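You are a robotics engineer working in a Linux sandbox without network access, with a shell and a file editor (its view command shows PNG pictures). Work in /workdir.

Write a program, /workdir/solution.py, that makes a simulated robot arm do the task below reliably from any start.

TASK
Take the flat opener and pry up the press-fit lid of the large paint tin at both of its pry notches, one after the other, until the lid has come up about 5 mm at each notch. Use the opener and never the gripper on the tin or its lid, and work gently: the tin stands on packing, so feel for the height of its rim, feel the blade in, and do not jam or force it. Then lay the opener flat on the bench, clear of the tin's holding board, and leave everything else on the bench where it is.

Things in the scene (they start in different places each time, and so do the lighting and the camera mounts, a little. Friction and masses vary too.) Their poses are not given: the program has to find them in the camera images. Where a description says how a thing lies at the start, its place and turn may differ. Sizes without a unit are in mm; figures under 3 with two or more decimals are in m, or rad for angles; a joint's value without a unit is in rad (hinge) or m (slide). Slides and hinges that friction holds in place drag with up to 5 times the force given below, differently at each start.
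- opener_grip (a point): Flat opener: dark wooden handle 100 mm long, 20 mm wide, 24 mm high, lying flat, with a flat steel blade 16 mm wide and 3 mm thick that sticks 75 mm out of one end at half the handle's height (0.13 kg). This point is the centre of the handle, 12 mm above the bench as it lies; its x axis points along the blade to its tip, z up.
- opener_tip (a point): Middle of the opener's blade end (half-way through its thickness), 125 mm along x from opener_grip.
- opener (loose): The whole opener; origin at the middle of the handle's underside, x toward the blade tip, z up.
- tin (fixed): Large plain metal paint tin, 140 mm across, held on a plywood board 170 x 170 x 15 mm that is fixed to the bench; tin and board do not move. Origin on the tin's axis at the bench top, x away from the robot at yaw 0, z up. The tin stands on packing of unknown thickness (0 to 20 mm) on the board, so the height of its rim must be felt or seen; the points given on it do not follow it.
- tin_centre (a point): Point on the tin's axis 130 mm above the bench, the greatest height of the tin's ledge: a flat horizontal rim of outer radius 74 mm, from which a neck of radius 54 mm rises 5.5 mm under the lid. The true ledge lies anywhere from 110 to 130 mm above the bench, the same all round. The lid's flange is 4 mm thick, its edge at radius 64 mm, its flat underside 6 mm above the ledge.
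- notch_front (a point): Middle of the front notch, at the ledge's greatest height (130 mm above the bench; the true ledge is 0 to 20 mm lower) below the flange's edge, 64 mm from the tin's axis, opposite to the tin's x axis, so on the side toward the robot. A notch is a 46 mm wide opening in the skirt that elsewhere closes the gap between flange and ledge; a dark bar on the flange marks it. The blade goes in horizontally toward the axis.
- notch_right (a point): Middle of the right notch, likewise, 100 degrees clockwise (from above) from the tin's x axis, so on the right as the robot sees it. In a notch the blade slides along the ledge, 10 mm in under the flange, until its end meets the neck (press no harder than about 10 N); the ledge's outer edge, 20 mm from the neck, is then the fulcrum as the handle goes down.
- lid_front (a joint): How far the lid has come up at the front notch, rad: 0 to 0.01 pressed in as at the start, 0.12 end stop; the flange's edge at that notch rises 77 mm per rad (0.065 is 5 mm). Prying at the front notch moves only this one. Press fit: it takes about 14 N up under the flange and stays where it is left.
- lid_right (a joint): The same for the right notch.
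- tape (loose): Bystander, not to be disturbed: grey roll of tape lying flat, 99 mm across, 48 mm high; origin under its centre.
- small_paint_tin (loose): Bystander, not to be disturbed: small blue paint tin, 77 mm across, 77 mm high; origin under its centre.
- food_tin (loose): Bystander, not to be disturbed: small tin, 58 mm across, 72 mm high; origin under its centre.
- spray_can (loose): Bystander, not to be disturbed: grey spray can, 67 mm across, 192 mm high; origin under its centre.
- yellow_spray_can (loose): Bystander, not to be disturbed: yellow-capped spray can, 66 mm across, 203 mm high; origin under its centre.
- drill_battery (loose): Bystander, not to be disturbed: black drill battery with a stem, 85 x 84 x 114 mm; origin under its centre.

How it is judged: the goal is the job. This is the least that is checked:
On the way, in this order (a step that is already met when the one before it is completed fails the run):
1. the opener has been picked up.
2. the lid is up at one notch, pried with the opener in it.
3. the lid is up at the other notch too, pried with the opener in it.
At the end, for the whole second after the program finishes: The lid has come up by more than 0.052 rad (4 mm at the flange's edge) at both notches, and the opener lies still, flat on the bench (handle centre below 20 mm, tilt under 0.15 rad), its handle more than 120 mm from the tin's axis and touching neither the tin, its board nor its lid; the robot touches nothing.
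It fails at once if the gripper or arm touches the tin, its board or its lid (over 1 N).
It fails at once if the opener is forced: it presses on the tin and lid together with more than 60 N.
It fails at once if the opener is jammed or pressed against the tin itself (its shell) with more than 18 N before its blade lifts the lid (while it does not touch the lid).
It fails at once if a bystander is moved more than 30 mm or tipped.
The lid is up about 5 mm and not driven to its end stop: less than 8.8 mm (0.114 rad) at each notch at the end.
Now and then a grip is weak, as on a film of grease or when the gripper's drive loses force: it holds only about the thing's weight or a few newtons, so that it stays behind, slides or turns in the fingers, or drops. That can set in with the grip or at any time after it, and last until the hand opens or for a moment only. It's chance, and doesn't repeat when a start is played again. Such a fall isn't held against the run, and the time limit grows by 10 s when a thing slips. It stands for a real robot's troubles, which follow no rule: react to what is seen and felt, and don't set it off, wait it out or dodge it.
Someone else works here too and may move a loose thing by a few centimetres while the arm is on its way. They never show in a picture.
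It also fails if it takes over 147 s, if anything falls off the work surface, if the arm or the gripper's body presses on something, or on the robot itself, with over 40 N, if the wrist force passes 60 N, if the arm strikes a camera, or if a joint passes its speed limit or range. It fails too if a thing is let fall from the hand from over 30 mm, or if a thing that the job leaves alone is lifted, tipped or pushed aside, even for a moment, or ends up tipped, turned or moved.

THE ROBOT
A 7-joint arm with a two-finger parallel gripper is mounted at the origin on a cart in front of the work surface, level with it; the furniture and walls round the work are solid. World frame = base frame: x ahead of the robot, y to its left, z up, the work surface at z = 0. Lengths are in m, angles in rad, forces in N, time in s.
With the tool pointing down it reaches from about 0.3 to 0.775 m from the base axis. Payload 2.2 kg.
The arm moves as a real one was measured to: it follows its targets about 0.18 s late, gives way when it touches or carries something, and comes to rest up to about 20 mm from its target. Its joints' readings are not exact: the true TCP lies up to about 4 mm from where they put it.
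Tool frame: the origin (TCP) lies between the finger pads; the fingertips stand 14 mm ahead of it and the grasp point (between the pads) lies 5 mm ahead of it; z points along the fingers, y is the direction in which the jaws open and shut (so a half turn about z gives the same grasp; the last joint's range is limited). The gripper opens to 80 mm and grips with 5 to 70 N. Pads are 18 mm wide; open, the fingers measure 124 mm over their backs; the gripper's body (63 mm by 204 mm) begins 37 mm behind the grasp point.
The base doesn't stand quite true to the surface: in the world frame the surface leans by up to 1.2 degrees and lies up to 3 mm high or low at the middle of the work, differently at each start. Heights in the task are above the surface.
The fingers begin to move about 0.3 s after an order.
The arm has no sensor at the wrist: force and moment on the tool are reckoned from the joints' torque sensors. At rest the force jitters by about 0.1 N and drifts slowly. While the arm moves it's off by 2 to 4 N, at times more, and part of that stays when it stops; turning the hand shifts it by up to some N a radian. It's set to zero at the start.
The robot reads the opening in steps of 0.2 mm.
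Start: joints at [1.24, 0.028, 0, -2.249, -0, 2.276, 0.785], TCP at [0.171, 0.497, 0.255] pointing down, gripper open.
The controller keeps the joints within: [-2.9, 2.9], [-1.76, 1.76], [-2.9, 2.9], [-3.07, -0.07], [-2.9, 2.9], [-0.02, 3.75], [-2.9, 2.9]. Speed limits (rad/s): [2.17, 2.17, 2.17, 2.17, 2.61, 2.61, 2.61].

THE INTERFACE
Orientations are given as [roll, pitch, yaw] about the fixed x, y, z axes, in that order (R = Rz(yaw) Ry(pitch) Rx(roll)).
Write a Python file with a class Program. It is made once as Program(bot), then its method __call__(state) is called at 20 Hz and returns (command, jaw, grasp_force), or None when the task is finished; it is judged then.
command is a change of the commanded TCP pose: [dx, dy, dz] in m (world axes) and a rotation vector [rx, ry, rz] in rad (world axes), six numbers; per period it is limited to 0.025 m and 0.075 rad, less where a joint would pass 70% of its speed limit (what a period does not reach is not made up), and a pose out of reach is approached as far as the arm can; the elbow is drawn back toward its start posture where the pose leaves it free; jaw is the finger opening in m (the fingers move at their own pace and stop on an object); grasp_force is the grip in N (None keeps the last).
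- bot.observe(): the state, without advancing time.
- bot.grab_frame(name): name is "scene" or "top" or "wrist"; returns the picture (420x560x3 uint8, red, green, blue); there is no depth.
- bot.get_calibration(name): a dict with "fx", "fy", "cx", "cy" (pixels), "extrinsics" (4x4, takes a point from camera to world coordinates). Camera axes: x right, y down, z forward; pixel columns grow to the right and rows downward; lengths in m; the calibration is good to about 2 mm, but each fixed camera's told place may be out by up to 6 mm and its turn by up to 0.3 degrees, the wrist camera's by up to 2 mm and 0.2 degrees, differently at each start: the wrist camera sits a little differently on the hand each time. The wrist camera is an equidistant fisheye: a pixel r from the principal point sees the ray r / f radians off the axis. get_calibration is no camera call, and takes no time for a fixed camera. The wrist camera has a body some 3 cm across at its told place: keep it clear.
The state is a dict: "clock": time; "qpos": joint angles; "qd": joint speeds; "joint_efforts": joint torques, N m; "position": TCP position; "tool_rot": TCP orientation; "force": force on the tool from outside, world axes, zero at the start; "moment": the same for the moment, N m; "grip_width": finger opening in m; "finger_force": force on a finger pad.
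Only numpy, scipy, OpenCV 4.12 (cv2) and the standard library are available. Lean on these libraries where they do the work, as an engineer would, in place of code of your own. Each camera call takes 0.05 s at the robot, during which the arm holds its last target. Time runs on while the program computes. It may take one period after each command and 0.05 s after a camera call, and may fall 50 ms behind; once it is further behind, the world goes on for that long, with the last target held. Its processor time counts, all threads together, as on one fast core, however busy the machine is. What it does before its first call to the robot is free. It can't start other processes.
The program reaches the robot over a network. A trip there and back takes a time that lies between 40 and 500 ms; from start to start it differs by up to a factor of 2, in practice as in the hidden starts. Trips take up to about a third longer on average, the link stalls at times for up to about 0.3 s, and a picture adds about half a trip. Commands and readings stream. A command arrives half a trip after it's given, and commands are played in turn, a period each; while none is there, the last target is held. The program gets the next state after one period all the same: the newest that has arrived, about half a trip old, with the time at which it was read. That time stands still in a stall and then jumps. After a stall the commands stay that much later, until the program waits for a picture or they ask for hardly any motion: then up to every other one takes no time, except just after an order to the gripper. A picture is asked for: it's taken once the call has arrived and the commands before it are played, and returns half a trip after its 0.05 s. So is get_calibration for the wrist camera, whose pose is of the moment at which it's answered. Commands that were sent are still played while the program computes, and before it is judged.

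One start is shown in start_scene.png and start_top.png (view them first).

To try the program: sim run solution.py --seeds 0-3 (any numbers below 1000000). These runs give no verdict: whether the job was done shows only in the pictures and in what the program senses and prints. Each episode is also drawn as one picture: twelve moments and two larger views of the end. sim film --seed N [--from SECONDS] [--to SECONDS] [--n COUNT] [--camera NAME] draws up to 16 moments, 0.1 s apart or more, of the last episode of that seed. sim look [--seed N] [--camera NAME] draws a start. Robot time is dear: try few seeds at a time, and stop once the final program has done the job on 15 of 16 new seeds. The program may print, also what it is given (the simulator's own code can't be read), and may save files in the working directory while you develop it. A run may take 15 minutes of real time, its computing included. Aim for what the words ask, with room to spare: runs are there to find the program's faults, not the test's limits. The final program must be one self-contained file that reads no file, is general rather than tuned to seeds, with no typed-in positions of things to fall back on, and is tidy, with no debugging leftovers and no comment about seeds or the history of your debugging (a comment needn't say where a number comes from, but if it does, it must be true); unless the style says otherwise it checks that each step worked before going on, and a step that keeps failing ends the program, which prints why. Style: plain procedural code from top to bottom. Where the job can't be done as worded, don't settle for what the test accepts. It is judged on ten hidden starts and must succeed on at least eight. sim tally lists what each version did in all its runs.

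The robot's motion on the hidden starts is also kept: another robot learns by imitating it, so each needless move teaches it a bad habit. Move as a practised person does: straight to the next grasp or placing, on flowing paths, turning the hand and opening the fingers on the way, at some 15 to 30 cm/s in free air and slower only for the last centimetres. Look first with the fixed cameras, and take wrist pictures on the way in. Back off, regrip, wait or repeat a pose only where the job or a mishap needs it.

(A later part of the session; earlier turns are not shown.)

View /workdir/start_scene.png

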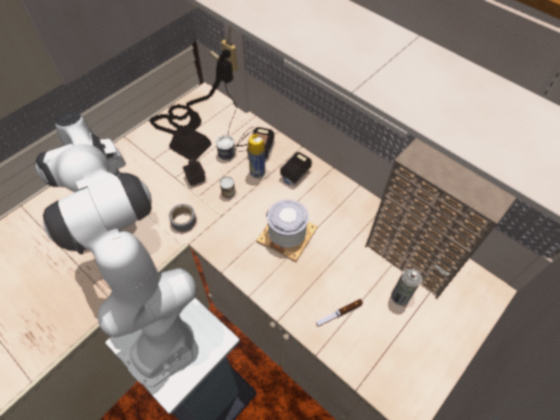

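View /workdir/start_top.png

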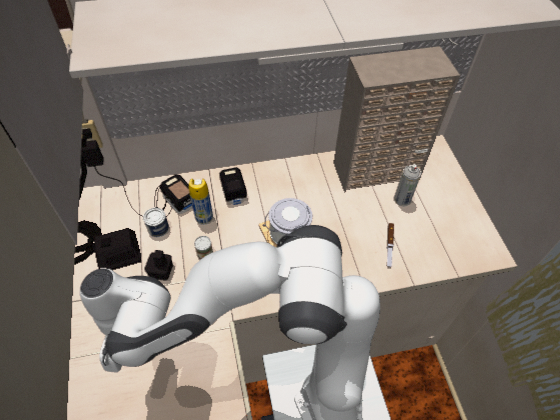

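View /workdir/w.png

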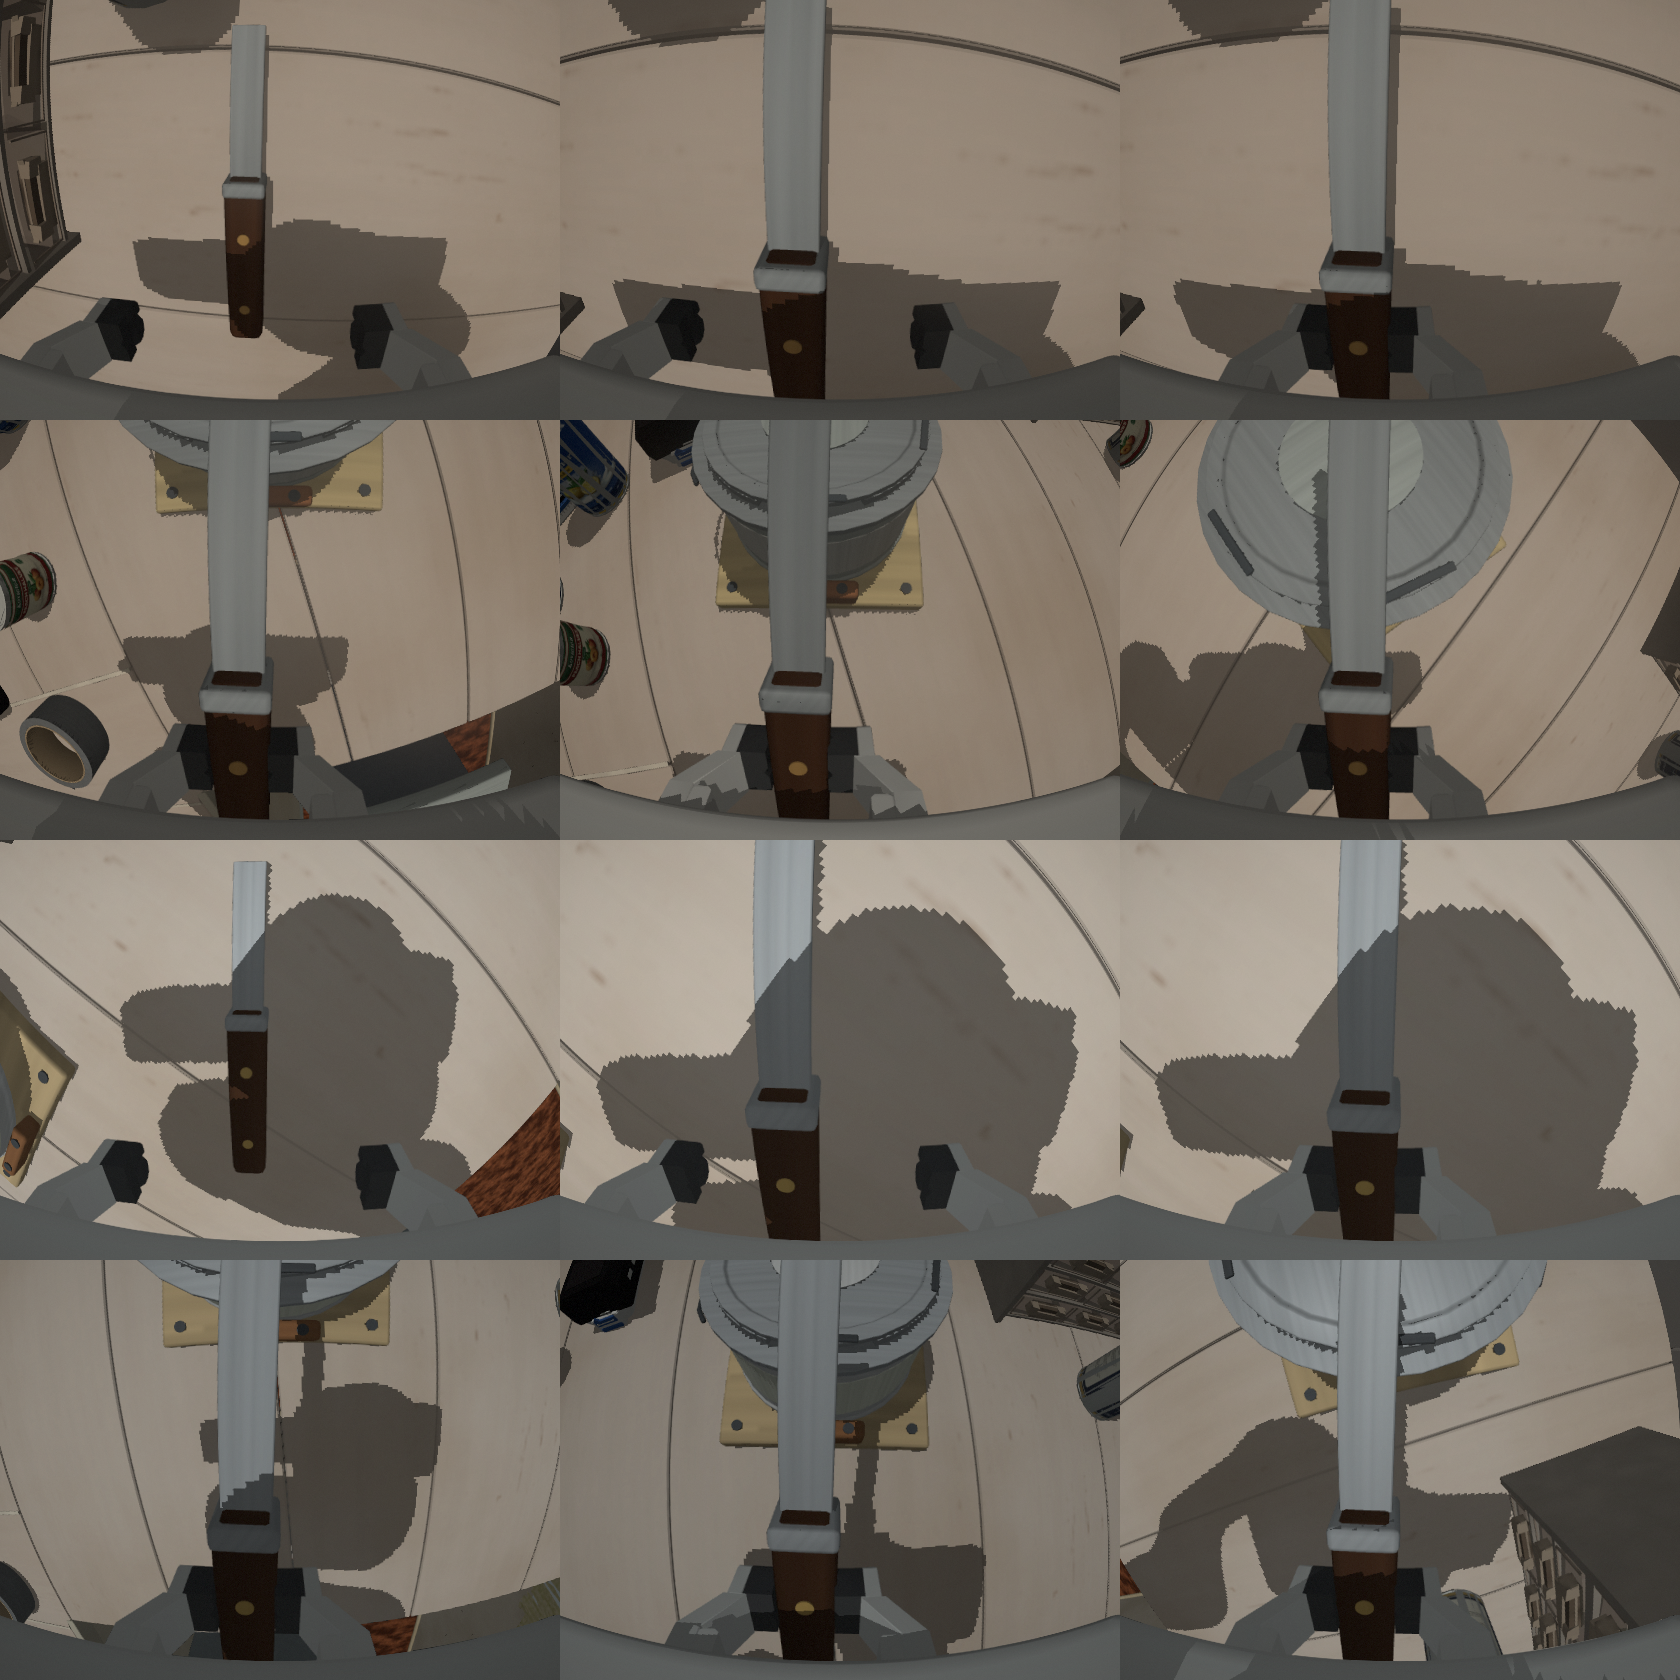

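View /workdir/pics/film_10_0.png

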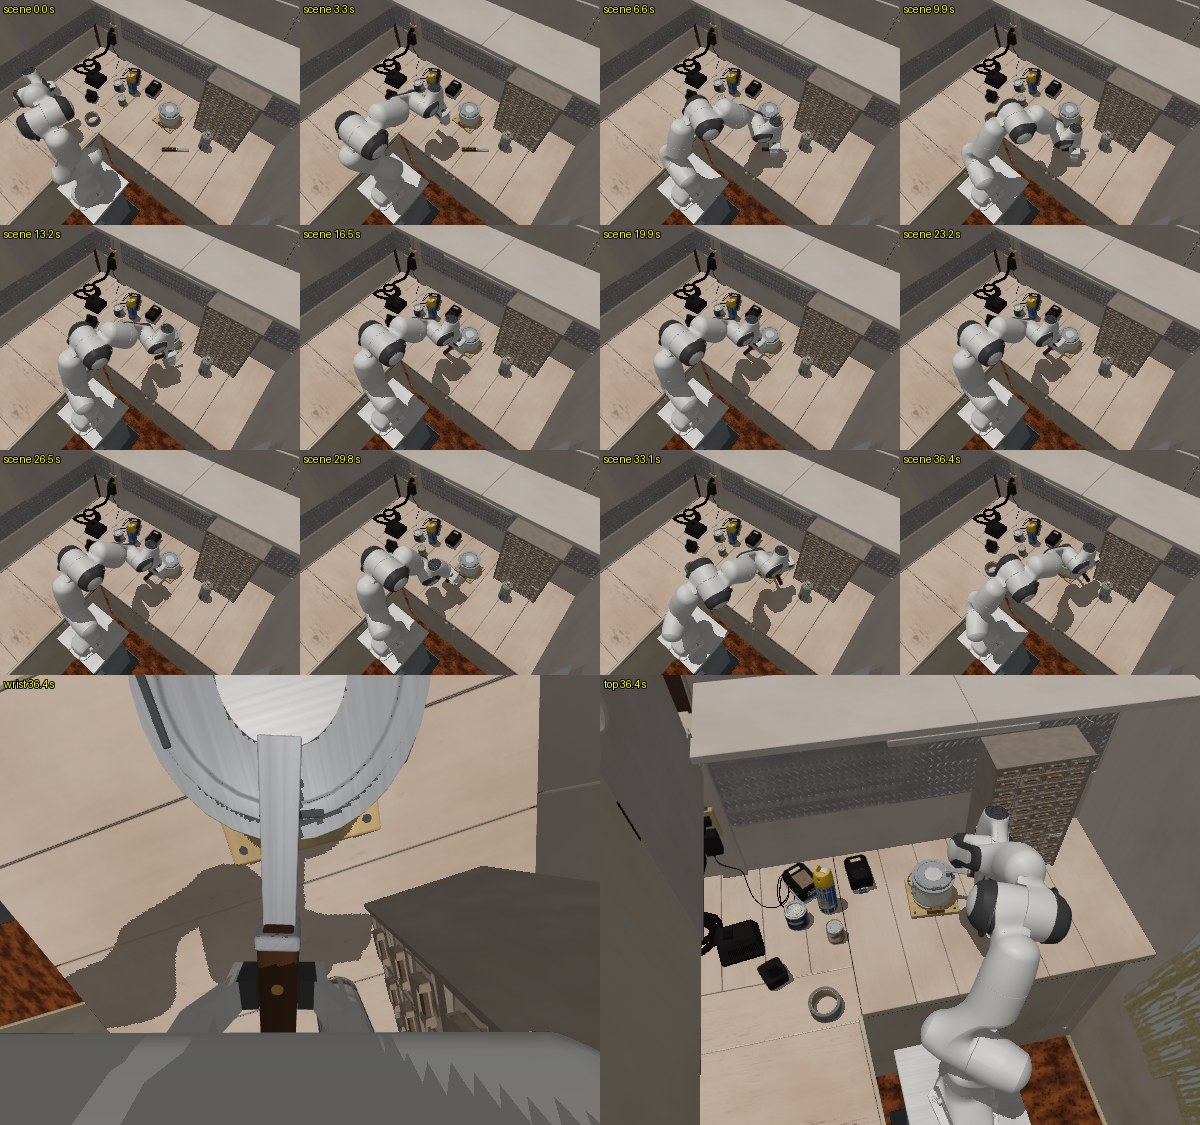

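```bash
cd /workdir; cat > kin.py <<'E'
import numpy as np
from scipy.spatial.transform import Rotation as Rot
DH=[(0,.333,0),(0,0,-1),(0,.316,1),(.0825,0,1),(-.0825,.384,-1),(0,0,1),(.088,0,1)]
def fk(q,L=0.2104):
    T=np.eye(4);Z=[];O=[]
    for (a,d,s),t in zip(DH,q):
        ca=1-abs(s);c,sn=np.cos(t),np.sin(t)
        T=T@np.array([[c,-sn,0,a],[sn*ca,c*ca,-s,-d*s],[sn*s,c*s,ca,d*ca],[0,0,0,1]])
        Z.append(T[:3,2]);O.append(T[:3,3])
    p=T[:3,3]+L*T[:3,2];R=T[:3,:3]@Rot.from_euler('z',-np.pi/4).as_matrix()
    Z=np.array(Z);return p,R,np.vstack([np.cross(Z,p-np.array(O)).T,Z.T])
E
cat > t3.py <<'E'
import pickle,glob,cv2,numpy as np,sys
from kin import *
np.set_printoptions(precision=4,suppress=True,linewidth=220)
for f,sel in (('d/e_0.623.pkl',('right','tilt')),('d/e_0.659.pkl',None)):
  log,pics,info=pickle.load(open(f,'rb'))
  l=log[0];p,R,J=fk(l['qpos']);print(p-l['position'],(Rot.from_matrix(R)*Rot.from_euler('xyz',l['tool_rot']).inv()).as_rotvec())
  l=log[-1];p,R,J=fk(l['qpos']);print(p-l['position'],(Rot.from_matrix(R)*Rot.from_euler('xyz',l['tool_rot']).inv()).as_rotvec())
  for i,l in enumerate(log):
    if i%6==0 and (sel is None or l['tag'] in sel):
        p,R,J=fk(l['qpos']); r=l['ref']
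        e=np.r_[r[:3]-l['position'],(Rot.from_euler('xyz',[np.pi,-r[4],r[3]])*Rot.from_matrix(R).inv()).as_rotvec()]
        print(l['tag'],'%.2f'%l['clock'],np.round(l['qpos'],3),np.round(np.linalg.pinv(J)@e*1e3).astype(int),np.round(J.T@np.r_[l['force'],l['moment']],2))
E
python3 t3.py
```

```text
[-0.     -0.     -0.0048] [0. 0. 0.]
[ 0.0011  0.0003 -0.0047] [-0. -0.  0.]
tilt 27.39 [ 0.186  0.042  0.002 -2.492 -0.028  2.534  1.31 ] [  1  -3   3  16  23 -14 -12] [ 0.96  1.87  0.98 -3.6   0.35 -1.53  0.19]
tilt 27.67 [ 0.187  0.042  0.002 -2.492 -0.027  2.534  1.31 ] [  7 -16   2 -31 -42  82  47] [ 0.82  1.88  0.84 -3.62  0.35 -1.55  0.21]
tilt 28.01 [ 0.188  0.042  0.002 -2.492 -0.027  2.54   1.31 ] [  13  -29    0  -78 -107  173  107] [ 0.78  1.93  0.8  -3.81  0.33 -1.65  0.22]
tilt 28.27 [ 0.191  0.042  0.002 -2.505 -0.056  2.597  1.33 ] [  16  -34   -6 -107 -171  212  168] [ 1.01  2.09  1.04 -3.8   0.34 -1.61  0.2 ]
tilt 28.61 [ 0.192  0.042  0.002 -2.549 -0.169  2.704  1.431] [  13  -28  -22  -92 -233  190  219] [ 0.82  1.93  0.84 -3.62  0.29 -1.48  0.2 ]
tilt 28.84 [ 0.192  0.042 -0.    -2.576 -0.277  2.772  1.529] [  11  -20  -44  -86 -342  198  309] [ 1.02  2.61  1.05 -4.37  0.3  -1.64  0.22]
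tilt 29.19 [ 0.192  0.042 -0.022 -2.605 -0.511  2.858  1.732] [  10    0  -70  -43 -469  151  417] [ 2.04  2.6   2.09 -3.96  0.01 -0.96  0.03]
tilt 29.50 [ 0.192  0.042 -0.052 -2.615 -0.794  2.909  1.979] [   9   22  -73    8 -541   95  489] [ 2.33  2.49  2.38 -4.25 -0.1  -0.39  0.05]
tilt 29.77 [ 0.192  0.042 -0.077 -2.615 -1.079  2.935  2.235] [   3   26  -30   36 -297   30  284] [ 1.9   3.17  1.95 -5.05 -0.06 -0.04  0.13]
tilt 30.09 [ 0.192  0.046 -0.09  -2.604 -1.337  2.939  2.483] [ -1  21  -4  31 -38  12  43] [ 1.71  3.29  1.77 -5.55 -0.03  0.48  0.19]
tilt 30.40 [ 0.192  0.05  -0.09  -2.599 -1.345  2.939  2.491] [ -2  18  -4  26 -30  12  35] [ 2.19  3.67  2.26 -6.03 -0.08  0.67  0.18]
right 31.67 [ 0.192  0.05  -0.09  -2.599 -1.346  2.939  2.491] [ -27    0  -18   -2   61   58 -131] [ 2.22  3.74  2.29 -6.08 -0.09  0.69  0.16]
right 31.97 [ 0.192  0.05  -0.09  -2.599 -1.346  2.939  2.491] [-131  -63  -76 -103  441  245 -850] [ 2.24  3.7   2.31 -6.04 -0.09  0.7   0.17]
right 32.29 [ 0.172  0.05  -0.09  -2.604 -1.267  2.97   2.372] [ -239  -108   -88  -211  1032   356 -1803] [ 2.43  3.73  2.5  -6.24 -0.17  0.53  0.2 ]
right 32.58 [ 0.131  0.047 -0.09  -2.65  -0.862  3.028  1.849] [ -362  -141   260  -265  2226   109 -3045] [ 2.04  3.58  2.09 -6.27 -0.44 -0.99  0.1 ]
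right 32.86 [ 0.133  0.025 -0.09  -2.684 -0.453  3.03   1.342] [ -258   -37   330     3  2628  -208 -3496] [ 1.48  3.1   1.5  -5.42 -0.28 -1.8   0.06]
right 33.17 [ 0.156  0.015 -0.123 -2.677 -0.092  2.977  0.782] [ -146   108    59   331  1388  -460 -2381] [ 1.27  2.56  1.28 -4.87 -0.22 -2.06 -0.08]
right 33.48 [ 0.14   0.04  -0.144 -2.591  0.133  2.88   0.274] [ -174   141   -29   351   276  -482 -1144] [ 0.77  2.95  0.8  -5.04 -0.19 -2.3  -0.17]
right 33.78 [ 0.066  0.134 -0.113 -2.464  0.238  2.819 -0.059] [-142   63  -41  245 -140 -434 -525] [ 0.09  2.03  0.1  -3.01 -0.21 -1.34 -0.17]
right 34.08 [ 0.036  0.173 -0.087 -2.423  0.248  2.809 -0.114] [-126   25  -53  205 -189 -422 -431] [-0.69  2.26 -0.71 -3.12 -0.07 -1.32 -0.03]
[-0.     -0.     -0.0048] [0. 0. 0.]
[ 0.0003  0.0002 -0.0048] [-0. -0.  0.]
go 0.00 [ 1.24   0.032  0.    -2.249 -0.     2.277  0.785] [-1 -2 -1 -2  0  0  0] [-0.  0. -0. -0.  0. -0.  0.]
go 0.72 [ 1.24   0.032  0.    -2.249  0.     2.277  0.785] [-36 -51 -37 -59   2   9  11] [ 0.01  0.04  0.01 -0.07  0.   -0.06 -0.  ]
go 1.02 [ 1.24   0.032 -0.002 -2.25  -0.     2.277  0.785] [-102 -167 -103 -197    4   32   54] [ 0.3  -0.06  0.3   0.12  0.11  0.07  0.01]
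go 1.32 [ 1.207  0.021 -0.04  -2.273  0.     2.277  0.785] [-139 -264 -142 -303  -10   53  119] [ 1.24 -0.44  1.25  0.6   0.51  0.31 -0.02]
go 1.60 [ 1.122 -0.048 -0.104 -2.348 -0.     2.278  0.796] [-161 -271 -148 -300  -55   50  176] [0.13 0.09 0.13 0.8  0.11 0.82 0.09]
go 1.88 [ 1.021 -0.133 -0.165 -2.434 -0.021  2.281  0.84 ] [-197 -242 -151 -257  -89   40  198] [-0.75  0.43 -0.7   0.45 -0.31  0.67  0.12]
go 2.17 [ 0.901 -0.202 -0.22  -2.502 -0.053  2.283  0.894] [-232 -193 -157 -201 -105   35  197] [-0.91  0.57 -0.8   0.54 -0.41  0.82  0.17]
go 2.52 [ 0.746 -0.251 -0.278 -2.551 -0.085  2.288  0.945] [-242 -103 -157 -117  -98   42  177] [-2.42  0.4  -2.01  1.1  -1.13  0.86  0.22]
go 2.80 [ 0.621 -0.26  -0.318 -2.566 -0.104  2.299  0.993] [-258  -24 -183  -65  -84   68  162] [-2.45  0.15 -2.    1.67 -1.11  1.09  0.26]
go 3.08 [ 0.483 -0.259 -0.366 -2.568 -0.11   2.316  1.024] [-243  113 -200   11  -40  115  143] [-2.92 -0.65 -2.33  4.05 -1.14  2.56  0.46]
go 3.41 [ 0.33  -0.206 -0.421 -2.553 -0.11   2.366  1.069] [-172  283 -206  105   80  171   77] [-3.33 -0.08 -2.84  2.57 -1.22  1.37  0.34]
go 3.66 [ 0.228 -0.11  -0.456 -2.499 -0.064  2.405  1.088] [-112  400 -174  118  211  250   -8] [-4.28 -0.14 -3.95  3.9  -1.29  2.41  0.5 ]
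go 3.97 [ 0.104  0.057 -0.474 -2.408  0.055  2.464  1.089] [-73 344 -32 101 253 191 -85] [-4.7  -0.61 -4.88  4.03 -0.99  2.65  0.51]
go 4.28 [-0.012  0.253 -0.444 -2.321  0.181  2.545  1.089] [-51 149  47  62 123  66 -67] [-5.62 -1.7  -6.58  5.87 -0.56  4.18  0.67]
go 4.59 [-0.089  0.372 -0.368 -2.284  0.221  2.614  1.089] [-27  19  23  33  37  -6 -35] [-6.28 -1.69 -7.79  5.13 -0.44  3.95  0.69]
go 4.92 [-0.131  0.381 -0.327 -2.273  0.221  2.619  1.089] [-14   6   9  21  15  -9 -19] [-6.41 -1.06 -7.86  4.05 -0.54  3.4   0.64]
down 6.19 [-0.21   0.381 -0.253 -2.269  0.19   2.624  1.092] [-9 35  8 23 17 17 -2] [-6.54 -1.68 -8.    4.56 -0.53  3.54  0.66]
down 6.51 [-0.21   0.381 -0.253 -2.269  0.19   2.624  1.092] [-29 112  34  41  54  74 -29] [-6.56 -1.7  -8.03  4.58 -0.53  3.54  0.67]
down 6.82 [-0.236  0.392 -0.226 -2.269  0.189  2.643  1.093] [-41 175  48  61  70 111 -42] [-6.32 -2.1  -7.8   4.6  -0.46  3.4   0.62]
down 7.12 [-0.276  0.461 -0.183 -2.261  0.189  2.706  1.093] [-31 119  33  68  39  52 -21] [-5.7  -2.6  -7.29  4.68 -0.15  3.3   0.58]
down 7.39 [-0.308  0.534 -0.15  -2.235  0.189  2.753  1.093] [-15  45  12  46  14   3  -4] [-5.94 -3.45 -7.84  5.98  0.09  4.03  0.67]
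down 7.70 [-0.327  0.564 -0.132 -2.217  0.183  2.766  1.094] [-5 13  2 28  6 -9  4] [-5.27 -3.72 -7.04  6.31  0.17  4.09  0.64]
close 9.00 [-0.361  0.564 -0.103 -2.213  0.143  2.766  1.122] [-4 11  1 23  6 -7  5] [-5.18 -3.79 -6.85  6.39  0.16  4.    0.64]
close 9.31 [-0.361  0.564 -0.103 -2.213  0.143  2.766  1.122] [-4 11  1 23  6 -7  5] [-5.21 -3.83 -6.89  6.41  0.16  4.01  0.64]
close 9.62 [-0.364  0.564 -0.099 -2.213  0.137  2.766  1.127] [-5 11  1 23  6 -7  4] [-5.26 -3.86 -6.95  6.46  0.17  4.03  0.66]
close 9.91 [-0.373  0.564 -0.092 -2.213  0.127  2.767  1.134] [-4 10  2 23  6 -7  5] [-5.4  -4.12 -7.11  6.68  0.17  4.1   0.66]
close 10.22 [-0.381  0.564 -0.085 -2.213  0.116  2.767  1.142] [-4 10  1 22  6 -7  4] [-5.46 -4.17 -7.16  6.79  0.18  4.14  0.69]
close 10.51 [-0.388  0.564 -0.079 -2.212  0.107  2.767  1.148] [-4 10  1 22  6 -6  4] [-5.45 -4.62 -7.14  6.7   0.16  3.93  0.67]
carry 11.81 [-0.406  0.564 -0.064 -2.211  0.086  2.767  1.163] [ -3  -3  -1  16   5 -13   5] [-5.51 -4.72 -7.2   6.54  0.13  3.72  0.66]
carry 12.11 [-0.406  0.564 -0.064 -2.211  0.086  2.767  1.163] [  15 -137  -11  -40  -16  -91    3] [-5.5  -4.74 -7.2   6.56  0.12  3.74  0.65]
carry 12.42 [-0.407  0.563 -0.063 -2.211  0.081  2.767  1.166] [  58 -355    2 -162  -83 -186  -62] [-5.74 -2.35 -7.41  5.22  0.09  3.37  0.65]
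carry 12.71 [-0.407  0.488 -0.058 -2.213  0.056  2.708  1.168] [  84 -428   77 -251 -149 -179 -207] [-5.92 -1.9  -7.32  5.33 -0.16  3.49  0.65]
carry 13.00 [-0.4    0.293 -0.011 -2.259  0.012  2.561  1.133] [  67 -251  146 -188  -87  -72 -336] [-6.29 -3.11 -7.14  6.24 -0.8   3.8   0.7 ]
carry 13.28 [-0.358  0.148  0.055 -2.318  0.004  2.477  0.985] [  56  -59   91  -90  -32   20 -245] [-6.82 -1.61 -7.32  4.27 -1.52  2.92  0.64]
carry 13.62 [-0.288  0.093  0.117 -2.365  0.001  2.462  0.815] [  9  10  13 -23 -22  28 -73] [-4.51 -1.77 -4.71  4.12 -1.05  2.77  0.47]
carry 13.90 [-0.267  0.097  0.125 -2.39  -0.006  2.48   0.767] [ -3   6  -3   2 -15  10 -25] [-3.38 -2.21 -3.52  4.25 -0.63  2.64  0.42]
carry 14.22 [-0.266  0.101  0.122 -2.391 -0.006  2.484  0.759] [ -2   2  -3   3 -14   6 -17] [-3.16 -2.11 -3.3   3.93 -0.59  2.41  0.38]
z- 15.54 [-0.243  0.101  0.099 -2.391 -0.006  2.484  0.758] [ -2   7  -2   2 -11  12 -18] [-3.22 -1.94 -3.38  3.76 -0.64  2.33  0.36]
z- 15.84 [-0.243  0.101  0.099 -2.391 -0.006  2.484  0.758] [ -2  14  -2   1 -12  20 -17] [-3.2  -1.93 -3.36  3.76 -0.63  2.33  0.37]
z- 16.16 [-0.236  0.103  0.092 -2.391 -0.006  2.487  0.758] [ -2  18  -2  -1 -12  24 -17] [-3.09 -1.81 -3.24  3.57 -0.6   2.21  0.35]
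z- 16.40 [-0.23   0.109  0.086 -2.391 -0.006  2.493  0.758] [ -2  19  -2  -1 -12  26 -17] [-3.29 -1.94 -3.46  3.43 -0.67  2.04  0.31]
z- 16.74 [-0.221  0.116  0.077 -2.392 -0.006  2.502  0.758] [ -3  12  -2   0 -10  18 -18] [-2.95 -1.82 -3.11  3.5  -0.55  2.12  0.32]
z- 17.03 [-0.214  0.123  0.07  -2.393 -0.006  2.509  0.757] [ -3   6  -2   1  -9  11 -19] [-3.34 -2.16 -3.54  3.99 -0.6   2.38  0.36]
z+ 17.36 [-0.208  0.126  0.064 -2.394 -0.006  2.512  0.757] [ -3  -1  -2   2  -7   4 -20] [-3.37 -2.12 -3.58  3.96 -0.59  2.37  0.38]
z+ 17.63 [-0.203  0.126  0.059 -2.394 -0.006  2.513  0.757] [ -3  -8  -1   3  -6  -4 -21] [-3.46 -1.89 -3.68  3.75 -0.64  2.3   0.37]
z+ 17.95 [-0.198  0.126  0.054 -2.394 -0.006  2.513  0.757] [ -3 -14  -1   4  -4 -11 -22] [-3.36 -1.89 -3.58  3.73 -0.62  2.29  0.36]
z+ 18.25 [-0.194  0.126  0.05  -2.394 -0.006  2.513  0.756] [ -4 -21  -1   5  -3 -19 -22] [-3.38 -1.92 -3.6   3.76 -0.62  2.29  0.37]
z+ 18.54 [-0.19   0.126  0.046 -2.394 -0.006  2.513  0.756] [ -4 -24  -1   5  -2 -22 -23] [-3.43 -2.   -3.65  3.9  -0.62  2.36  0.38]
z+ 18.85 [-0.187  0.124  0.043 -2.394 -0.006  2.513  0.756] [ -4 -22  -1   5  -1 -22 -23] [-3.51 -1.37 -3.74  3.37 -0.68  2.2   0.37]
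x- 19.15 [-0.184  0.119  0.04  -2.394 -0.006  2.513  0.755] [ -4 -18  -1   4  -1 -22 -23] [-3.77 -1.15 -4.02  3.52 -0.74  2.41  0.41]
x- 19.46 [-0.181  0.119  0.037 -2.394 -0.006  2.513  0.755] [ -5 -25  -1  -6   0 -19 -25] [-3.68 -1.01 -3.92  3.33 -0.73  2.32  0.4 ]
x- 19.74 [-0.178  0.119  0.035 -2.394 -0.006  2.513  0.755] [ -5 -32  -1 -17   1 -16 -26] [-3.6  -1.12 -3.84  3.45 -0.7   2.37  0.4 ]
x- 20.06 [-0.177  0.118  0.032 -2.394 -0.006  2.513  0.754] [ -5 -39  -1 -27   2 -13 -26] [-3.37 -1.19 -3.59  3.53 -0.63  2.4   0.39]
x- 20.32 [-0.175  0.117  0.03  -2.395 -0.006  2.513  0.753] [ -5 -44  -1 -34   3 -11 -27] [-3.34 -1.26 -3.55  3.69 -0.61  2.5   0.41]
x- 20.64 [-0.174  0.11   0.028 -2.403 -0.006  2.513  0.752] [ -5 -37  -1 -25   3 -11 -26] [-3.56 -1.82 -3.77  4.87 -0.58  3.22  0.51]
x- 20.93 [-0.173  0.103  0.026 -2.412 -0.006  2.513  0.751] [ -4 -30   0 -16   3 -11 -25] [-3.45 -1.72 -3.65  4.6  -0.57  3.05  0.49]
x+ 21.25 [-0.172  0.1    0.024 -2.415 -0.006  2.513  0.751] [ -3 -21   0  -5   3 -14 -24] [-3.45 -1.95 -3.63  4.84 -0.54  3.14  0.5 ]
x+ 21.55 [-0.171  0.1    0.023 -2.415 -0.006  2.513  0.751] [ -3 -14   0   5   3 -16 -23] [-3.37 -1.93 -3.55  4.8  -0.53  3.12  0.49]
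x+ 21.86 [-0.169  0.1    0.022 -2.415 -0.006  2.513  0.751] [ -3  -7   0  15   2 -19 -22] [-3.41 -1.97 -3.59  4.84 -0.54  3.13  0.49]
x+ 22.12 [-0.168  0.1    0.022 -2.415 -0.006  2.513  0.751] [ -3   0   0  25   2 -22 -21] [-3.43 -1.94 -3.62  4.73 -0.55  3.05  0.48]
x+ 22.45 [-0.166  0.1    0.021 -2.415 -0.006  2.513  0.751] [ -3   2   0  27   2 -23 -21] [-3.4  -1.87 -3.58  4.62 -0.55  2.99  0.47]
x+ 22.73 [-0.166  0.1    0.021 -2.413 -0.006  2.513  0.751] [ -3   2   0  25   3 -23 -21] [-3.52 -1.38 -3.72  4.08 -0.63  2.77  0.46]
y- 23.05 [-0.164  0.1    0.02  -2.41  -0.006  2.513  0.751] [ -5   2  -2  23   3 -23 -24] [-3.48 -1.37 -3.67  3.78 -0.65  2.52  0.42]
y- 23.35 [-0.163  0.1    0.019 -2.41  -0.006  2.513  0.751] [ -9   3  -4  24   4 -23 -31] [-3.46 -1.32 -3.65  3.76 -0.63  2.52  0.42]
y- 23.66 [-0.163  0.1    0.017 -2.41  -0.006  2.513  0.751] [-11   4  -6  26   4 -23 -37] [-3.57 -1.41 -3.76  3.86 -0.66  2.56  0.42]
y- 23.90 [-0.163  0.1    0.013 -2.409 -0.006  2.513  0.748] [-12   6  -7  27   5 -24 -40] [-3.3  -1.29 -3.48  3.75 -0.58  2.52  0.42]
y- 24.06 [-0.163  0.1    0.01  -2.409 -0.006  2.513  0.745] [-12   6  -7  27   6 -24 -41] [-3.19 -1.01 -3.37  3.62 -0.57  2.54  0.42]
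y- 24.55 [-0.163  0.1    0.004 -2.408 -0.006  2.513  0.737] [ -9   6  -4  26   6 -24 -34] [-3.22 -1.46 -3.39  4.06 -0.54  2.7   0.43]
y+ 24.83 [-0.163  0.1    0.001 -2.407 -0.006  2.513  0.734] [ -6   6  -2  25   6 -24 -29] [-3.05 -1.37 -3.21  3.8  -0.52  2.52  0.4 ]
y+ 25.16 [-0.163  0.1   -0.    -2.407 -0.006  2.513  0.733] [ -2   5   2  23   6 -24 -21] [-3.1  -1.29 -3.27  3.7  -0.55  2.47  0.4 ]
y+ 25.45 [-0.163  0.1   -0.    -2.407 -0.006  2.513  0.733] [  1   4   4  22   5 -23 -15] [-3.08 -1.28 -3.25  3.71 -0.53  2.48  0.4 ]
y+ 25.72 [-0.163  0.1   -0.    -2.407 -0.006  2.513  0.733] [  5   2   7  20   5 -23  -9] [-3.09 -1.27 -3.26  3.68 -0.54  2.46  0.4 ]
y+ 26.05 [-0.159  0.1   -0.    -2.407 -0.006  2.513  0.733] [  5   2   6  19   5 -23  -5] [-3.7  -1.89 -3.9   4.22 -0.68  2.63  0.41]
y+ 26.28 [-0.155  0.1   -0.    -2.407 -0.006  2.513  0.733] [  3   2   4  19   5 -23  -5] [-4.2  -1.46 -4.43  3.83 -0.85  2.5   0.42]
tilt 26.62 [-0.151  0.1    0.001 -2.407 -0.006  2.513  0.733] [  0   0   2  15   6 -13  -6] [-4.82 -1.21 -5.1   3.41 -1.06  2.26  0.4 ]
tilt 26.92 [-0.151  0.1    0.001 -2.407 -0.006  2.513  0.733] [ -1 -16   2 -40  12  97 -11] [-4.85 -1.19 -5.12  3.37 -1.07  2.23  0.4 ]
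tilt 27.25 [-0.151  0.1    0.001 -2.407 -0.006  2.514  0.733] [ -3 -33   3 -95  19 205 -17] [-4.64 -1.13 -4.9   3.33 -1.    2.23  0.4 ]
tilt 27.55 [-0.151  0.1    0.001 -2.412 -0.006  2.543  0.733] [  -4  -46    4 -144   26  289  -24] [-3.88 -1.14 -4.1   3.   -0.75  1.9   0.32]
tilt 27.81 [-0.151  0.1    0.001 -2.447 -0.006  2.636  0.733] [  -6  -45    6 -155   37  314  -34] [-4.12 -1.46 -4.34  2.94 -0.51  1.62  0.3 ]
tilt 28.12 [-0.151  0.1    0.001 -2.495  0.     2.76   0.733] [ -10  -33   12 -145   52  313  -52] [-3.53 -2.2  -3.71  3.49 -0.05  1.72  0.3 ]
tilt 28.42 [-0.151  0.1    0.004 -2.54   0.021  2.874  0.72 ] [ -17  -15   24 -136   76  324  -78] [-3.71 -2.57 -3.88  4.18  0.28  2.06  0.37]
tilt 28.72 [-0.151  0.1    0.012 -2.585  0.066  2.991  0.684] [ -40   10   61 -114  137  316 -130] [-3.57 -3.1  -3.72  5.29  0.61  2.62  0.46]
tilt 29.04 [-0.168  0.1    0.052 -2.627  0.163  3.104  0.607] [-112   28  146  -54  203  206 -189] [-4.02 -2.63 -4.19  4.5   0.82  2.35  0.43]
tilt 29.35 [-0.345  0.119  0.259 -2.656  0.308  3.225  0.476] [-195   29  201  -14   56   92  -73] [-4.14 -3.42 -4.26  4.73  0.97  2.65  0.44]
tilt 29.62 [-0.506  0.146  0.415 -2.673  0.308  3.303  0.468] [-17   6  13   1 -15  15  -8] [-3.71 -2.74 -3.79  3.79  0.98  2.07  0.38]
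right 31.19 [-0.511  0.148  0.397 -2.675  0.206  3.307  0.521] [-207  -11  153    9 -101  -61   10] [-3.13 -2.93 -3.15  4.3   0.9   2.04  0.38]
right 31.45 [-0.511  0.148  0.397 -2.675  0.206  3.307  0.521] [-1015   -55   734    66  -535  -363    -5] [-3.13 -2.97 -3.15  4.35  0.9   2.06  0.39]
right 31.80 [-0.709  0.148  0.549 -2.676  0.092  3.276  0.547] [-1825     9  1409   209  -700  -665  -266] [-3.07 -3.45 -2.96  5.05  0.91  2.27  0.39]
right 32.10 [-1.09   0.148  0.862 -2.644  0.062  3.114  0.411] [-683  123  420  413 -125 -756 -901] [-1.54 -1.8  -1.36  3.98  0.46  1.79  0.37]
right 32.39 [-1.221  0.153  0.915 -2.516  0.034  2.847  0.151] [ 121  371 -346  545 -790 -572 -374] [-0.42 -0.81 -0.29  2.5   0.15  1.21  0.21]
right 32.67 [-1.17   0.217  0.82  -2.351 -0.119  2.628 -0.039] [ 145  455 -197  548 -594 -400 -365] [-1.4  -1.26 -1.33  2.33 -0.22  1.11  0.11]
right 33.00 [-1.043  0.377  0.691 -2.105 -0.269  2.449 -0.312] [  90  252  -57  351 -223 -240 -274] [ 0.37 -0.23  0.49  0.11  0.11 -0.11  0.01]
right 33.30 [-0.937  0.51   0.612 -1.916 -0.309  2.364 -0.521] [  47   91  -30  176  -97 -152 -129] [ 0.68  0.49  0.58 -0.43  0.18 -0.11  0.04]
right 33.60 [-0.866  0.558  0.55  -1.838 -0.309  2.342 -0.602] [  20   27  -17   98  -53 -119  -77] [ 0.65  1.46  0.23 -1.72  0.17 -0.79  0.01]
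```

```bash
cd /workdir; cat > t4.py <<'E'
import pickle,glob,cv2,numpy as np,sys
from kin import *
from scipy.optimize import least_squares
np.set_printoptions(precision=3,suppress=True,linewidth=220)
q0=np.array([1.24,0.028,0,-2.249,0,2.276,0.785])
def load(f,lag):
  log,pics,info=pickle.load(open(f,'rb'))
  p0,R0,_=fk(q0,.2056); off=p0-log[0]['position']
  out=[]
  for i,l in enumerate(log):
    if i<len(log)-3 and (l['tag'][1] in '+-') and i>lag+3:
        p,R,J=fk(l['qpos'],.2056); r=log[i-lag]['ref']
        e=np.r_[r[:3]+off-l['position'],(Rot.from_euler('xyz',[np.pi,-r[4],r[3]])*Rot.from_euler('y',-0.005)*Rot.from_matrix(R).inv()).as_rotvec()]
        v=(log[i+2]['qpos']-log[i-2]['qpos'])/(log[i+2]['clock']-log[i-2]['clock']+1e-3)
        out.append((l['tag'],J,e,v,l['qd']))
  return out
for f in sorted(glob.glob('d/e_*')):
  o=load(f,8)
  for t,J,e,v,qd in o[::4]:
    print(t,np.round(e*1e3).astype(int),np.round(v*1e3).astype(int),np.round(J.T@(np.array([750,750,750,15,15,15])*e)+np.array([40,30,50,25,35,25,10])*(np.linalg.pinv(J)@e),2))
E
python3 t4.py
```

```text
z- [ 2 -1  5 10 -5 17] [ 42   0 -42   0   0   0   0] [-0.22 -2.23 -0.05  2.07  0.46  0.55 -0.6 ]
z- [ 2 -1  5 12 -5 16] [0 0 0 0 0 0 0] [-0.26 -2.31 -0.08  2.11  0.59  0.55 -0.6 ]
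z- [ 2 -1  4 12 -5 16] [ 6  0 -7  0  0  1  0] [-0.26 -2.1  -0.09  1.97  0.57  0.55 -0.6 ]
z- [ 2 -1  2 12 -4 16] [ 48   0 -48  -4   0  11   0] [-0.23 -1.23 -0.07  1.33  0.53  0.51 -0.59]
z- [ 2 -1  1 12 -3 16] [ 55   1 -54 -14   0  21   0] [-0.25 -0.63 -0.1   1.06  0.52  0.49 -0.59]
z- [ 2 -1  0 12 -2 16] [ 54  15 -54  -9   0  27   0] [-0.27 -0.15 -0.13  0.85  0.49  0.51 -0.58]
z- [ 2 -1  1 12 -2 16] [ 49  24 -50  -3   0  27   0] [-0.28 -0.47 -0.12  1.13  0.49  0.53 -0.58]
z- [ 2 -1  1 11 -2 16] [ 46  24 -46  -3   0  26   0] [-0.29 -0.47 -0.11  1.1   0.47  0.53 -0.58]
z- [ 2 -1  1 11 -2 16] [ 43  22 -43  -3   0  25   0] [-0.3  -0.52 -0.11  1.12  0.47  0.52 -0.58]
z- [ 2 -1  2 11 -3 16] [ 36  12 -36   0   0  10   0] [-0.31 -1.27 -0.09  1.63  0.5   0.53 -0.59]
z+ [ 2 -1  3 12 -3 16] [ 37   1 -37   0   0   1   0] [-0.29 -1.46 -0.05  1.75  0.54  0.54 -0.59]
z+ [ 2 -1  3 12 -3 16] [ 35   0 -35   0   0   0   0] [-0.28 -1.47 -0.04  1.75  0.58  0.54 -0.6 ]
z+ [ 2  0  4 12 -3 16] [ 33   0 -32   0   0   0   0] [-0.28 -2.11 -0.02  2.19  0.63  0.54 -0.6 ]
z+ [ 2  0  6 13 -3 15] [ 30   0 -30   0   0   0  -1] [-0.26 -2.97  0.01  2.77  0.7   0.54 -0.61]
z+ [ 2  0  8 13 -3 15] [ 28   0 -28   0   0   0  -2] [-0.25 -3.83  0.04  3.35  0.76  0.54 -0.62]
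z+ [ 2  0 11 14 -3 15] [ 26   0 -26   0   0   0  -2] [-0.24 -4.69  0.06  3.93  0.81  0.54 -0.62]
z+ [ 2  0 13 14 -2 14] [ 24  -1 -24   0   0   0  -1] [-0.23 -5.54  0.09  4.5   0.86  0.54 -0.62]
z+ [ 2  0 14 14 -2 14] [ 22 -12 -22   0   0   0  -1] [-0.21 -6.19  0.11  4.9   0.92  0.47 -0.62]
z+ [ 1  0 13 14  2 14] [ 21 -19 -21   0   0   0  -1] [-0.18 -5.56  0.12  4.32  0.95  0.22 -0.62]
x- [ 1  0 12 14  5 14] [ 20  -6 -19   0   0   0   0] [-0.17 -5.    0.12  3.84  0.97  0.05 -0.62]
x- [ 1  0 12 14  5 14] [ 18   0 -18   0   0   0   0] [-0.16 -4.99  0.13  3.83  0.98  0.05 -0.62]
x- [ 1  0 12 14  5 14] [ 17   0 -17   0   0   0   0] [-0.11 -4.97  0.18  3.61  1.   -0.01 -0.62]
x- [-1  0 12 15  5 13] [ 16   0 -14   0   0   0   0] [ 0.03 -4.87  0.33  2.75  1.03 -0.27 -0.61]
x- [-3 -1 12 15  5 13] [ 17  -3 -13   0   0   0   0] [ 0.05 -4.73  0.36  1.85  1.06 -0.54 -0.6 ]
x- [-5 -1 11 15  6 12] [ 16  -5 -12  -1   0   0   0] [ 0.07 -4.49  0.37  0.86  1.1  -0.85 -0.58]
x- [-7 -1 11 15  6 11] [ 15 -15 -11 -19   0   0   0] [ 0.08 -4.3   0.37  0.14  1.13 -1.05 -0.56]
x- [-7 -1 11 15  5 10] [ 14 -25 -10 -30   0   0   0] [ 0.12 -4.32  0.39  0.07  1.16 -1.02 -0.55]
x- [-6 -1 11 16  4 10] [ 13 -26 -10 -31   0   0   0] [ 0.11 -4.31  0.36  0.29  1.18 -0.9  -0.53]
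x- [-4 -1 11 16  3  9] [ 12 -18 -10 -19   0   0   0] [-0.01 -4.34  0.2   1.14  1.18 -0.59 -0.52]
x+ [-4 -1 11 17  3  9] [ 10  -3 -10  -3   0   0   0] [-0.01 -4.28  0.19  1.27  1.19 -0.54 -0.52]
x+ [-4 -1 11 17  3  9] [  9   0 -10   0   0   0   0] [ 0.02 -4.29  0.22  1.28  1.19 -0.53 -0.52]
x+ [-2 -1 11 17  3  9] [ 8  0 -9  0  0  0  0] [-0.1  -4.36  0.1   1.93  1.17 -0.34 -0.53]
x+ [-1 -1 11 17  3  9] [  6   0 -10   0   0   0   0] [-0.17 -4.45  0.02  2.79  1.15 -0.08 -0.54]
x+ [ 1  0 11 17  3 10] [ 5  0 -9  0  0  0  0] [-0.15 -4.55  0.04  3.65  1.14  0.19 -0.56]
x+ [ 3  0 11 17  3 11] [ 5  0 -8  0  0  0  0] [-0.18 -4.64  0.02  4.51  1.12  0.45 -0.58]
x+ [ 5  0 11 17  3 11] [ 4  0 -8  0  0  0  0] [-0.19 -4.74  0.01  5.38  1.1   0.71 -0.6 ]
x+ [ 7  1 10 17  4 12] [ 4  0 -7  9  0  0  0] [-0.17 -4.68  0.03  6.01  1.09  0.89 -0.62]
x+ [ 6  1  9 17  7 13] [ 4  0 -7 13  0  0 -2] [-0.07 -4.15  0.13  5.38  1.1   0.66 -0.62]
y- [ 5  1  9 16  8 13] [ 5  0 -5  2  0  0  0] [ 0.01 -3.85  0.21  4.92  1.11  0.49 -0.62]
y- [ 5  1  9 16  8 13] [ 5  0 -4  0  0  0  0] [-0.   -3.84  0.2   4.9   1.11  0.49 -0.62]
y- [ 5  0  9 16  8 13] [ 4  0 -4  0  0  0  0] [-0.21 -3.84 -0.01  4.86  1.1   0.47 -0.63]
y- [ 5 -1  9 16  8 13] [  0   0 -10   0   0   0 -11] [-0.92 -3.83 -0.74  4.69  1.04  0.42 -0.67]
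y- [ 5 -2  9 17  8 13] [  0   0 -19   0   0   0 -20] [-0.94 -3.81 -0.76  4.53  1.06  0.36 -0.67]
y- [ 5 -2  9 17  8 12] [  0   0 -18   0   0   0 -19] [-0.98 -3.79 -0.8   4.37  1.06  0.32 -0.67]
y- [ 4 -2  9 17  8 12] [  0   0 -17   0   0   0 -19] [-1.14 -3.77 -0.96  4.21  1.06  0.27 -0.67]
y- [ 4 -3  9 17  8 12] [  0   0 -17   0   0   0 -19] [-1.3  -3.76 -1.13  4.06  1.06  0.22 -0.67]
y- [ 4 -2  9 17  8 11] [  0   0 -17   0   0   0 -18] [-1.19 -3.75 -1.02  3.95  1.08  0.19 -0.66]
y- [ 3 -1  9 17  8 11] [ 0  0 -7  0  0  0 -7] [-0.78 -3.75 -0.59  3.96  1.12  0.19 -0.63]
y+ [ 3 -1  9 17  8 11] [0 0 0 0 0 0 0] [-0.68 -3.75 -0.5   3.96  1.13  0.19 -0.63]
y+ [ 3 -1  9 17  8 11] [0 0 0 0 0 0 0] [-0.68 -3.75 -0.5   3.96  1.13  0.19 -0.63]
y+ [ 3  1  9 17  8 11] [0 0 0 0 0 0 0] [ 0.1  -3.76  0.3   4.11  1.19  0.24 -0.58]
y+ [ 3  3  9 17  8 11] [0 0 0 0 0 0 0] [ 0.88 -3.78  1.11  4.26  1.25  0.3  -0.54]
y+ [ 3  5  9 17  8 11] [7 0 0 0 0 0 0] [ 1.61 -3.79  1.85  4.42  1.31  0.35 -0.49]
y+ [ 4  5  9 17  8  8] [18  0  0  0  0  0  0] [ 1.75 -3.81  1.99  4.57  1.37  0.4  -0.41]
y+ [ 4  6  9 17  8  6] [17  0  0  0  0  0  0] [ 2.19 -3.83  2.44  4.74  1.43  0.45 -0.34]
y+ [ 4  6  9 17  8  1] [15  0  1  0  1  0  0] [ 2.02 -3.85  2.26  4.9   1.48  0.5  -0.23]
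y+ [ 5  5  9 17  8 -1] [9 0 2 0 2 0 0] [ 1.47 -3.85  1.68  4.91  1.45  0.49 -0.19]
z- [ 2 -3  3 -9 -1 23] [ 19   0 -19   0   0   0  -1] [-0.73 -1.5  -0.79  1.93 -0.95  0.41 -0.51]
z- [ 2 -3  3 -7 -1 22] [0 0 0 0 0 0 0] [-0.71 -1.53 -0.73  1.95 -0.79  0.42 -0.51]
z- [ 2 -3  3 -7 -1 22] [0 0 0 0 0 0 0] [-0.71 -1.32 -0.74  1.8  -0.8   0.42 -0.51]
z- [ 2 -3  1 -7 -1 22] [ 15   1 -15   0   0   4   0] [-0.7  -0.43 -0.74  1.19 -0.82  0.4  -0.51]
z- [ 2 -3 -1 -6  0 22] [ 28  15 -28  -1   0  19   0] [-0.69  0.11 -0.73  0.72 -0.8   0.32 -0.51]
z- [ 2 -3 -1 -6  0 22] [ 26  24 -26  -2   0  25   0] [-0.71  0.27 -0.75  0.59 -0.79  0.32 -0.51]
z- [ 2 -3 -1 -6 -1 22] [ 25  23 -26  -3   0  25  -1] [-0.69  0.09 -0.73  0.69 -0.77  0.32 -0.51]
z- [ 2 -3 -1 -6 -1 22] [ 24  21 -24  -3   0  25  -1] [-0.68  0.1  -0.72  0.68 -0.76  0.32 -0.51]
z- [ 2 -3  0 -5 -1 22] [ 23  22 -23  -3   0  25  -1] [-0.68 -0.19 -0.71  0.86 -0.73  0.31 -0.51]
z- [ 2 -3  2 -5 -1 22] [ 20  15 -21  -1   0  14  -1] [-0.68 -0.89 -0.69  1.32 -0.7   0.32 -0.51]
z+ [ 2 -3  2 -5 -1 21] [ 19   1 -19   0   0   1  -1] [-0.66 -1.2  -0.65  1.53 -0.66  0.34 -0.51]
z+ [ 2 -3  2 -4 -1 21] [ 17   0 -17   0   0   0  -1] [-0.65 -1.2  -0.64  1.53 -0.63  0.34 -0.51]
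z+ [ 2 -3  4 -4 -1 21] [ 16   0 -16   0   0   0  -1] [-0.64 -1.87 -0.61  1.97 -0.58  0.35 -0.51]
z+ [ 2 -2  6 -4 -1 21] [ 15   0 -15   0   0   0  -1] [-0.63 -2.75 -0.58  2.55 -0.54  0.35 -0.51]
z+ [ 2 -2  8 -3 -1 20] [ 14   0 -14   0   0   0  -1] [-0.63 -3.63 -0.56  3.14 -0.5   0.36 -0.51]
z+ [ 2 -2 10 -3 -1 20] [ 13   0 -13   0   0   0  -1] [-0.63 -4.51 -0.54  3.73 -0.46  0.36 -0.51]
z+ [ 2 -2 12 -3 -2 20] [ 12   0 -12   0   0   0  -1] [-0.63 -5.4  -0.53  4.31 -0.43  0.37 -0.51]
z+ [ 1 -2 14 -2 -1 20] [ 11  -9 -11   0   0   0  -1] [-0.63 -6.09 -0.51  4.74 -0.39  0.32 -0.51]
z+ [ 1 -2 12 -1  2 19] [ 10 -19 -10   0   0   0  -1] [-0.62 -5.47 -0.5   4.19 -0.37  0.08 -0.51]
x- [ 1 -2 11 -1  5 19] [ 10  -6 -10   0   0   0   0] [-0.61 -4.76 -0.5   3.6  -0.35 -0.12 -0.51]
x- [ 0 -2 11  0  5 19] [ 9  0 -9  0  0  0  0] [-0.6  -4.72 -0.49  3.56 -0.33 -0.13 -0.51]
x- [ 0 -2 11  0  5 19] [ 8  0 -8  0  0  0  0] [-0.62 -4.7  -0.5   3.35 -0.32 -0.2  -0.51]
x- [-2 -2 11  0  5 19] [ 7  0 -8  0  0  0 -1] [-0.73 -4.6  -0.61  2.49 -0.3  -0.45 -0.52]
x- [-4 -2 11  0  5 19] [ 5 -1 -9  0  0  0 -4] [-0.76 -4.49 -0.63  1.61 -0.29 -0.71 -0.52]
x- [-6 -1 11  0  6 19] [ 5 -4 -8  0  0  0 -4] [-0.7  -4.23 -0.57  0.61 -0.26 -1.01 -0.52]
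x- [-8 -1 10  1  6 19] [  4 -14  -7 -17   0   0  -3] [-0.71 -4.03 -0.57 -0.2  -0.24 -1.25 -0.52]
x- [-8 -1 10  1  5 19] [  4 -24  -7 -31   0   0  -3] [-0.68 -4.06 -0.54 -0.23 -0.22 -1.19 -0.52]
x- [-7 -1 10  1  3 18] [  3 -26  -6 -32   0   0  -3] [-0.62 -4.06 -0.49  0.1  -0.2  -1.02 -0.52]
x- [-5 -1 10  1  2 18] [  4 -20  -6 -23   0   0  -2] [-0.51 -4.1  -0.38  0.81 -0.19 -0.75 -0.52]
x+ [-4 -1 10  1  2 18] [ 4 -4 -4 -4  0  0  0] [-0.48 -4.03 -0.35  1.09 -0.18 -0.64 -0.52]
x+ [-4 -1 10  1  2 18] [ 4  0 -4  0  0  0  0] [-0.49 -4.04 -0.36  1.1  -0.18 -0.64 -0.51]
x+ [-3 -1 10  1  2 18] [ 4  0 -3  0  0  0  0] [-0.39 -4.11 -0.26  1.75 -0.17 -0.44 -0.51]
x+ [-1 -1 10  1  2 18] [ 5  0 -2  0  0  0  0] [-0.32 -4.2  -0.2   2.62 -0.16 -0.18 -0.5 ]
x+ [ 1 -1 10  1  2 17] [ 5  0 -2  0  0  0  0] [-0.32 -4.3  -0.19  3.48 -0.16  0.08 -0.48]
x+ [ 3 -2 10  1  2 17] [ 5  0 -2  0  0  0  0] [-0.3  -4.4  -0.18  4.34 -0.16  0.33 -0.47]
x+ [ 5 -2 10  1  2 16] [ 5  0 -2  0  0  0  0] [-0.33 -4.49 -0.21  5.21 -0.15  0.59 -0.45]
x+ [ 7 -2 10  2  2 16] [ 3  0 -1  5  0  0  0] [-0.3  -4.52 -0.19  5.98 -0.15  0.82 -0.44]
x+ [ 7 -2  9  2  4 16] [ 3  0 -1 11  0  0  0] [-0.35 -4.24 -0.24  5.75 -0.15  0.72 -0.43]
y- [ 5 -2  8  2  6 15] [ 5  0 -3  9  0  0  0] [-0.44 -3.68 -0.33  4.92 -0.14  0.43 -0.43]
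y- [ 5 -2  8  2  7 15] [ 3  0 -3  0  0  0  0] [-0.47 -3.53 -0.36  4.7  -0.14  0.35 -0.43]
y- [ 5 -3  8  2  7 15] [ 2  0 -2  0  0  0  0] [-0.66 -3.53 -0.56  4.73 -0.15  0.36 -0.44]
y- [ 5 -4  8  2  7 16] [ 0  0 -9  1  0  0 -1] [-1.31 -3.54 -1.21  4.86 -0.2   0.39 -0.49]
y- [ 5 -5  8  3  7 17] [  0   0 -16   2   0   0 -12] [-1.49 -3.49 -1.38  4.89 -0.22  0.4  -0.55]
y- [ 5 -6  8  3  8 17] [  0   0 -16   2   0   0 -17] [-1.82 -3.44 -1.72  4.92 -0.23  0.4  -0.57]
y- [ 5 -6  8  3  8 17] [  0   0 -16   2   0   0 -17] [-2.09 -3.37 -1.99  4.94 -0.23  0.4  -0.58]
y- [ 5 -6  7  4  9 17] [  0   0 -16   2   0   0 -17] [-1.96 -3.24 -1.85  4.87 -0.18  0.37 -0.57]
y- [ 5 -6  7  4  9 17] [ 0  0 -6  1  0  0 -6] [-2.09 -3.17 -1.98  4.87 -0.18  0.36 -0.58]
y- [ 5 -6  7  4  9 16] [  0   0 -11   2   0   0 -13] [-1.81 -3.12 -1.7   4.8  -0.14  0.34 -0.55]
y+ [ 5 -5  7  5  9 16] [ 0  0 -8  1  0  0 -8] [-1.35 -3.05 -1.22  4.69 -0.09  0.3  -0.53]
y+ [ 5 -4  7  5  9 16] [0 0 0 0 0 0 0] [-1.29 -3.03 -1.15  4.67 -0.08  0.29 -0.53]
y+ [ 5 -2  7  5  9 16] [0 0 0 0 0 0 0] [-0.46 -3.02 -0.31  4.53 -0.02  0.25 -0.48]
y+ [ 5  0  7  5  9 16] [0 0 0 0 0 0 0] [ 0.37 -3.    0.53  4.39  0.04  0.21 -0.44]
y+ [ 5  2  7  5  9 16] [3 0 0 0 0 0 0] [ 1.19 -2.99  1.36  4.25  0.1   0.17 -0.4 ]
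y+ [ 5  2  7  5  9 14] [16  0  0  0  0  0  0] [ 1.51 -2.97  1.68  4.11  0.16  0.13 -0.33]
y+ [ 5  3  7  5  9 10] [17  0  0  0  0  0  0] [ 1.52 -2.96  1.67  3.98  0.21  0.09 -0.23]
y+ [5 4 7 5 9 8] [13  0  4  0  0  0  0] [ 1.89 -2.94  2.03  3.85  0.26  0.05 -0.16]
y+ [4 2 7 5 9 4] [10  0  3  0  0  0  0] [ 0.93 -2.94  1.04  3.85  0.24  0.05 -0.1 ]
```

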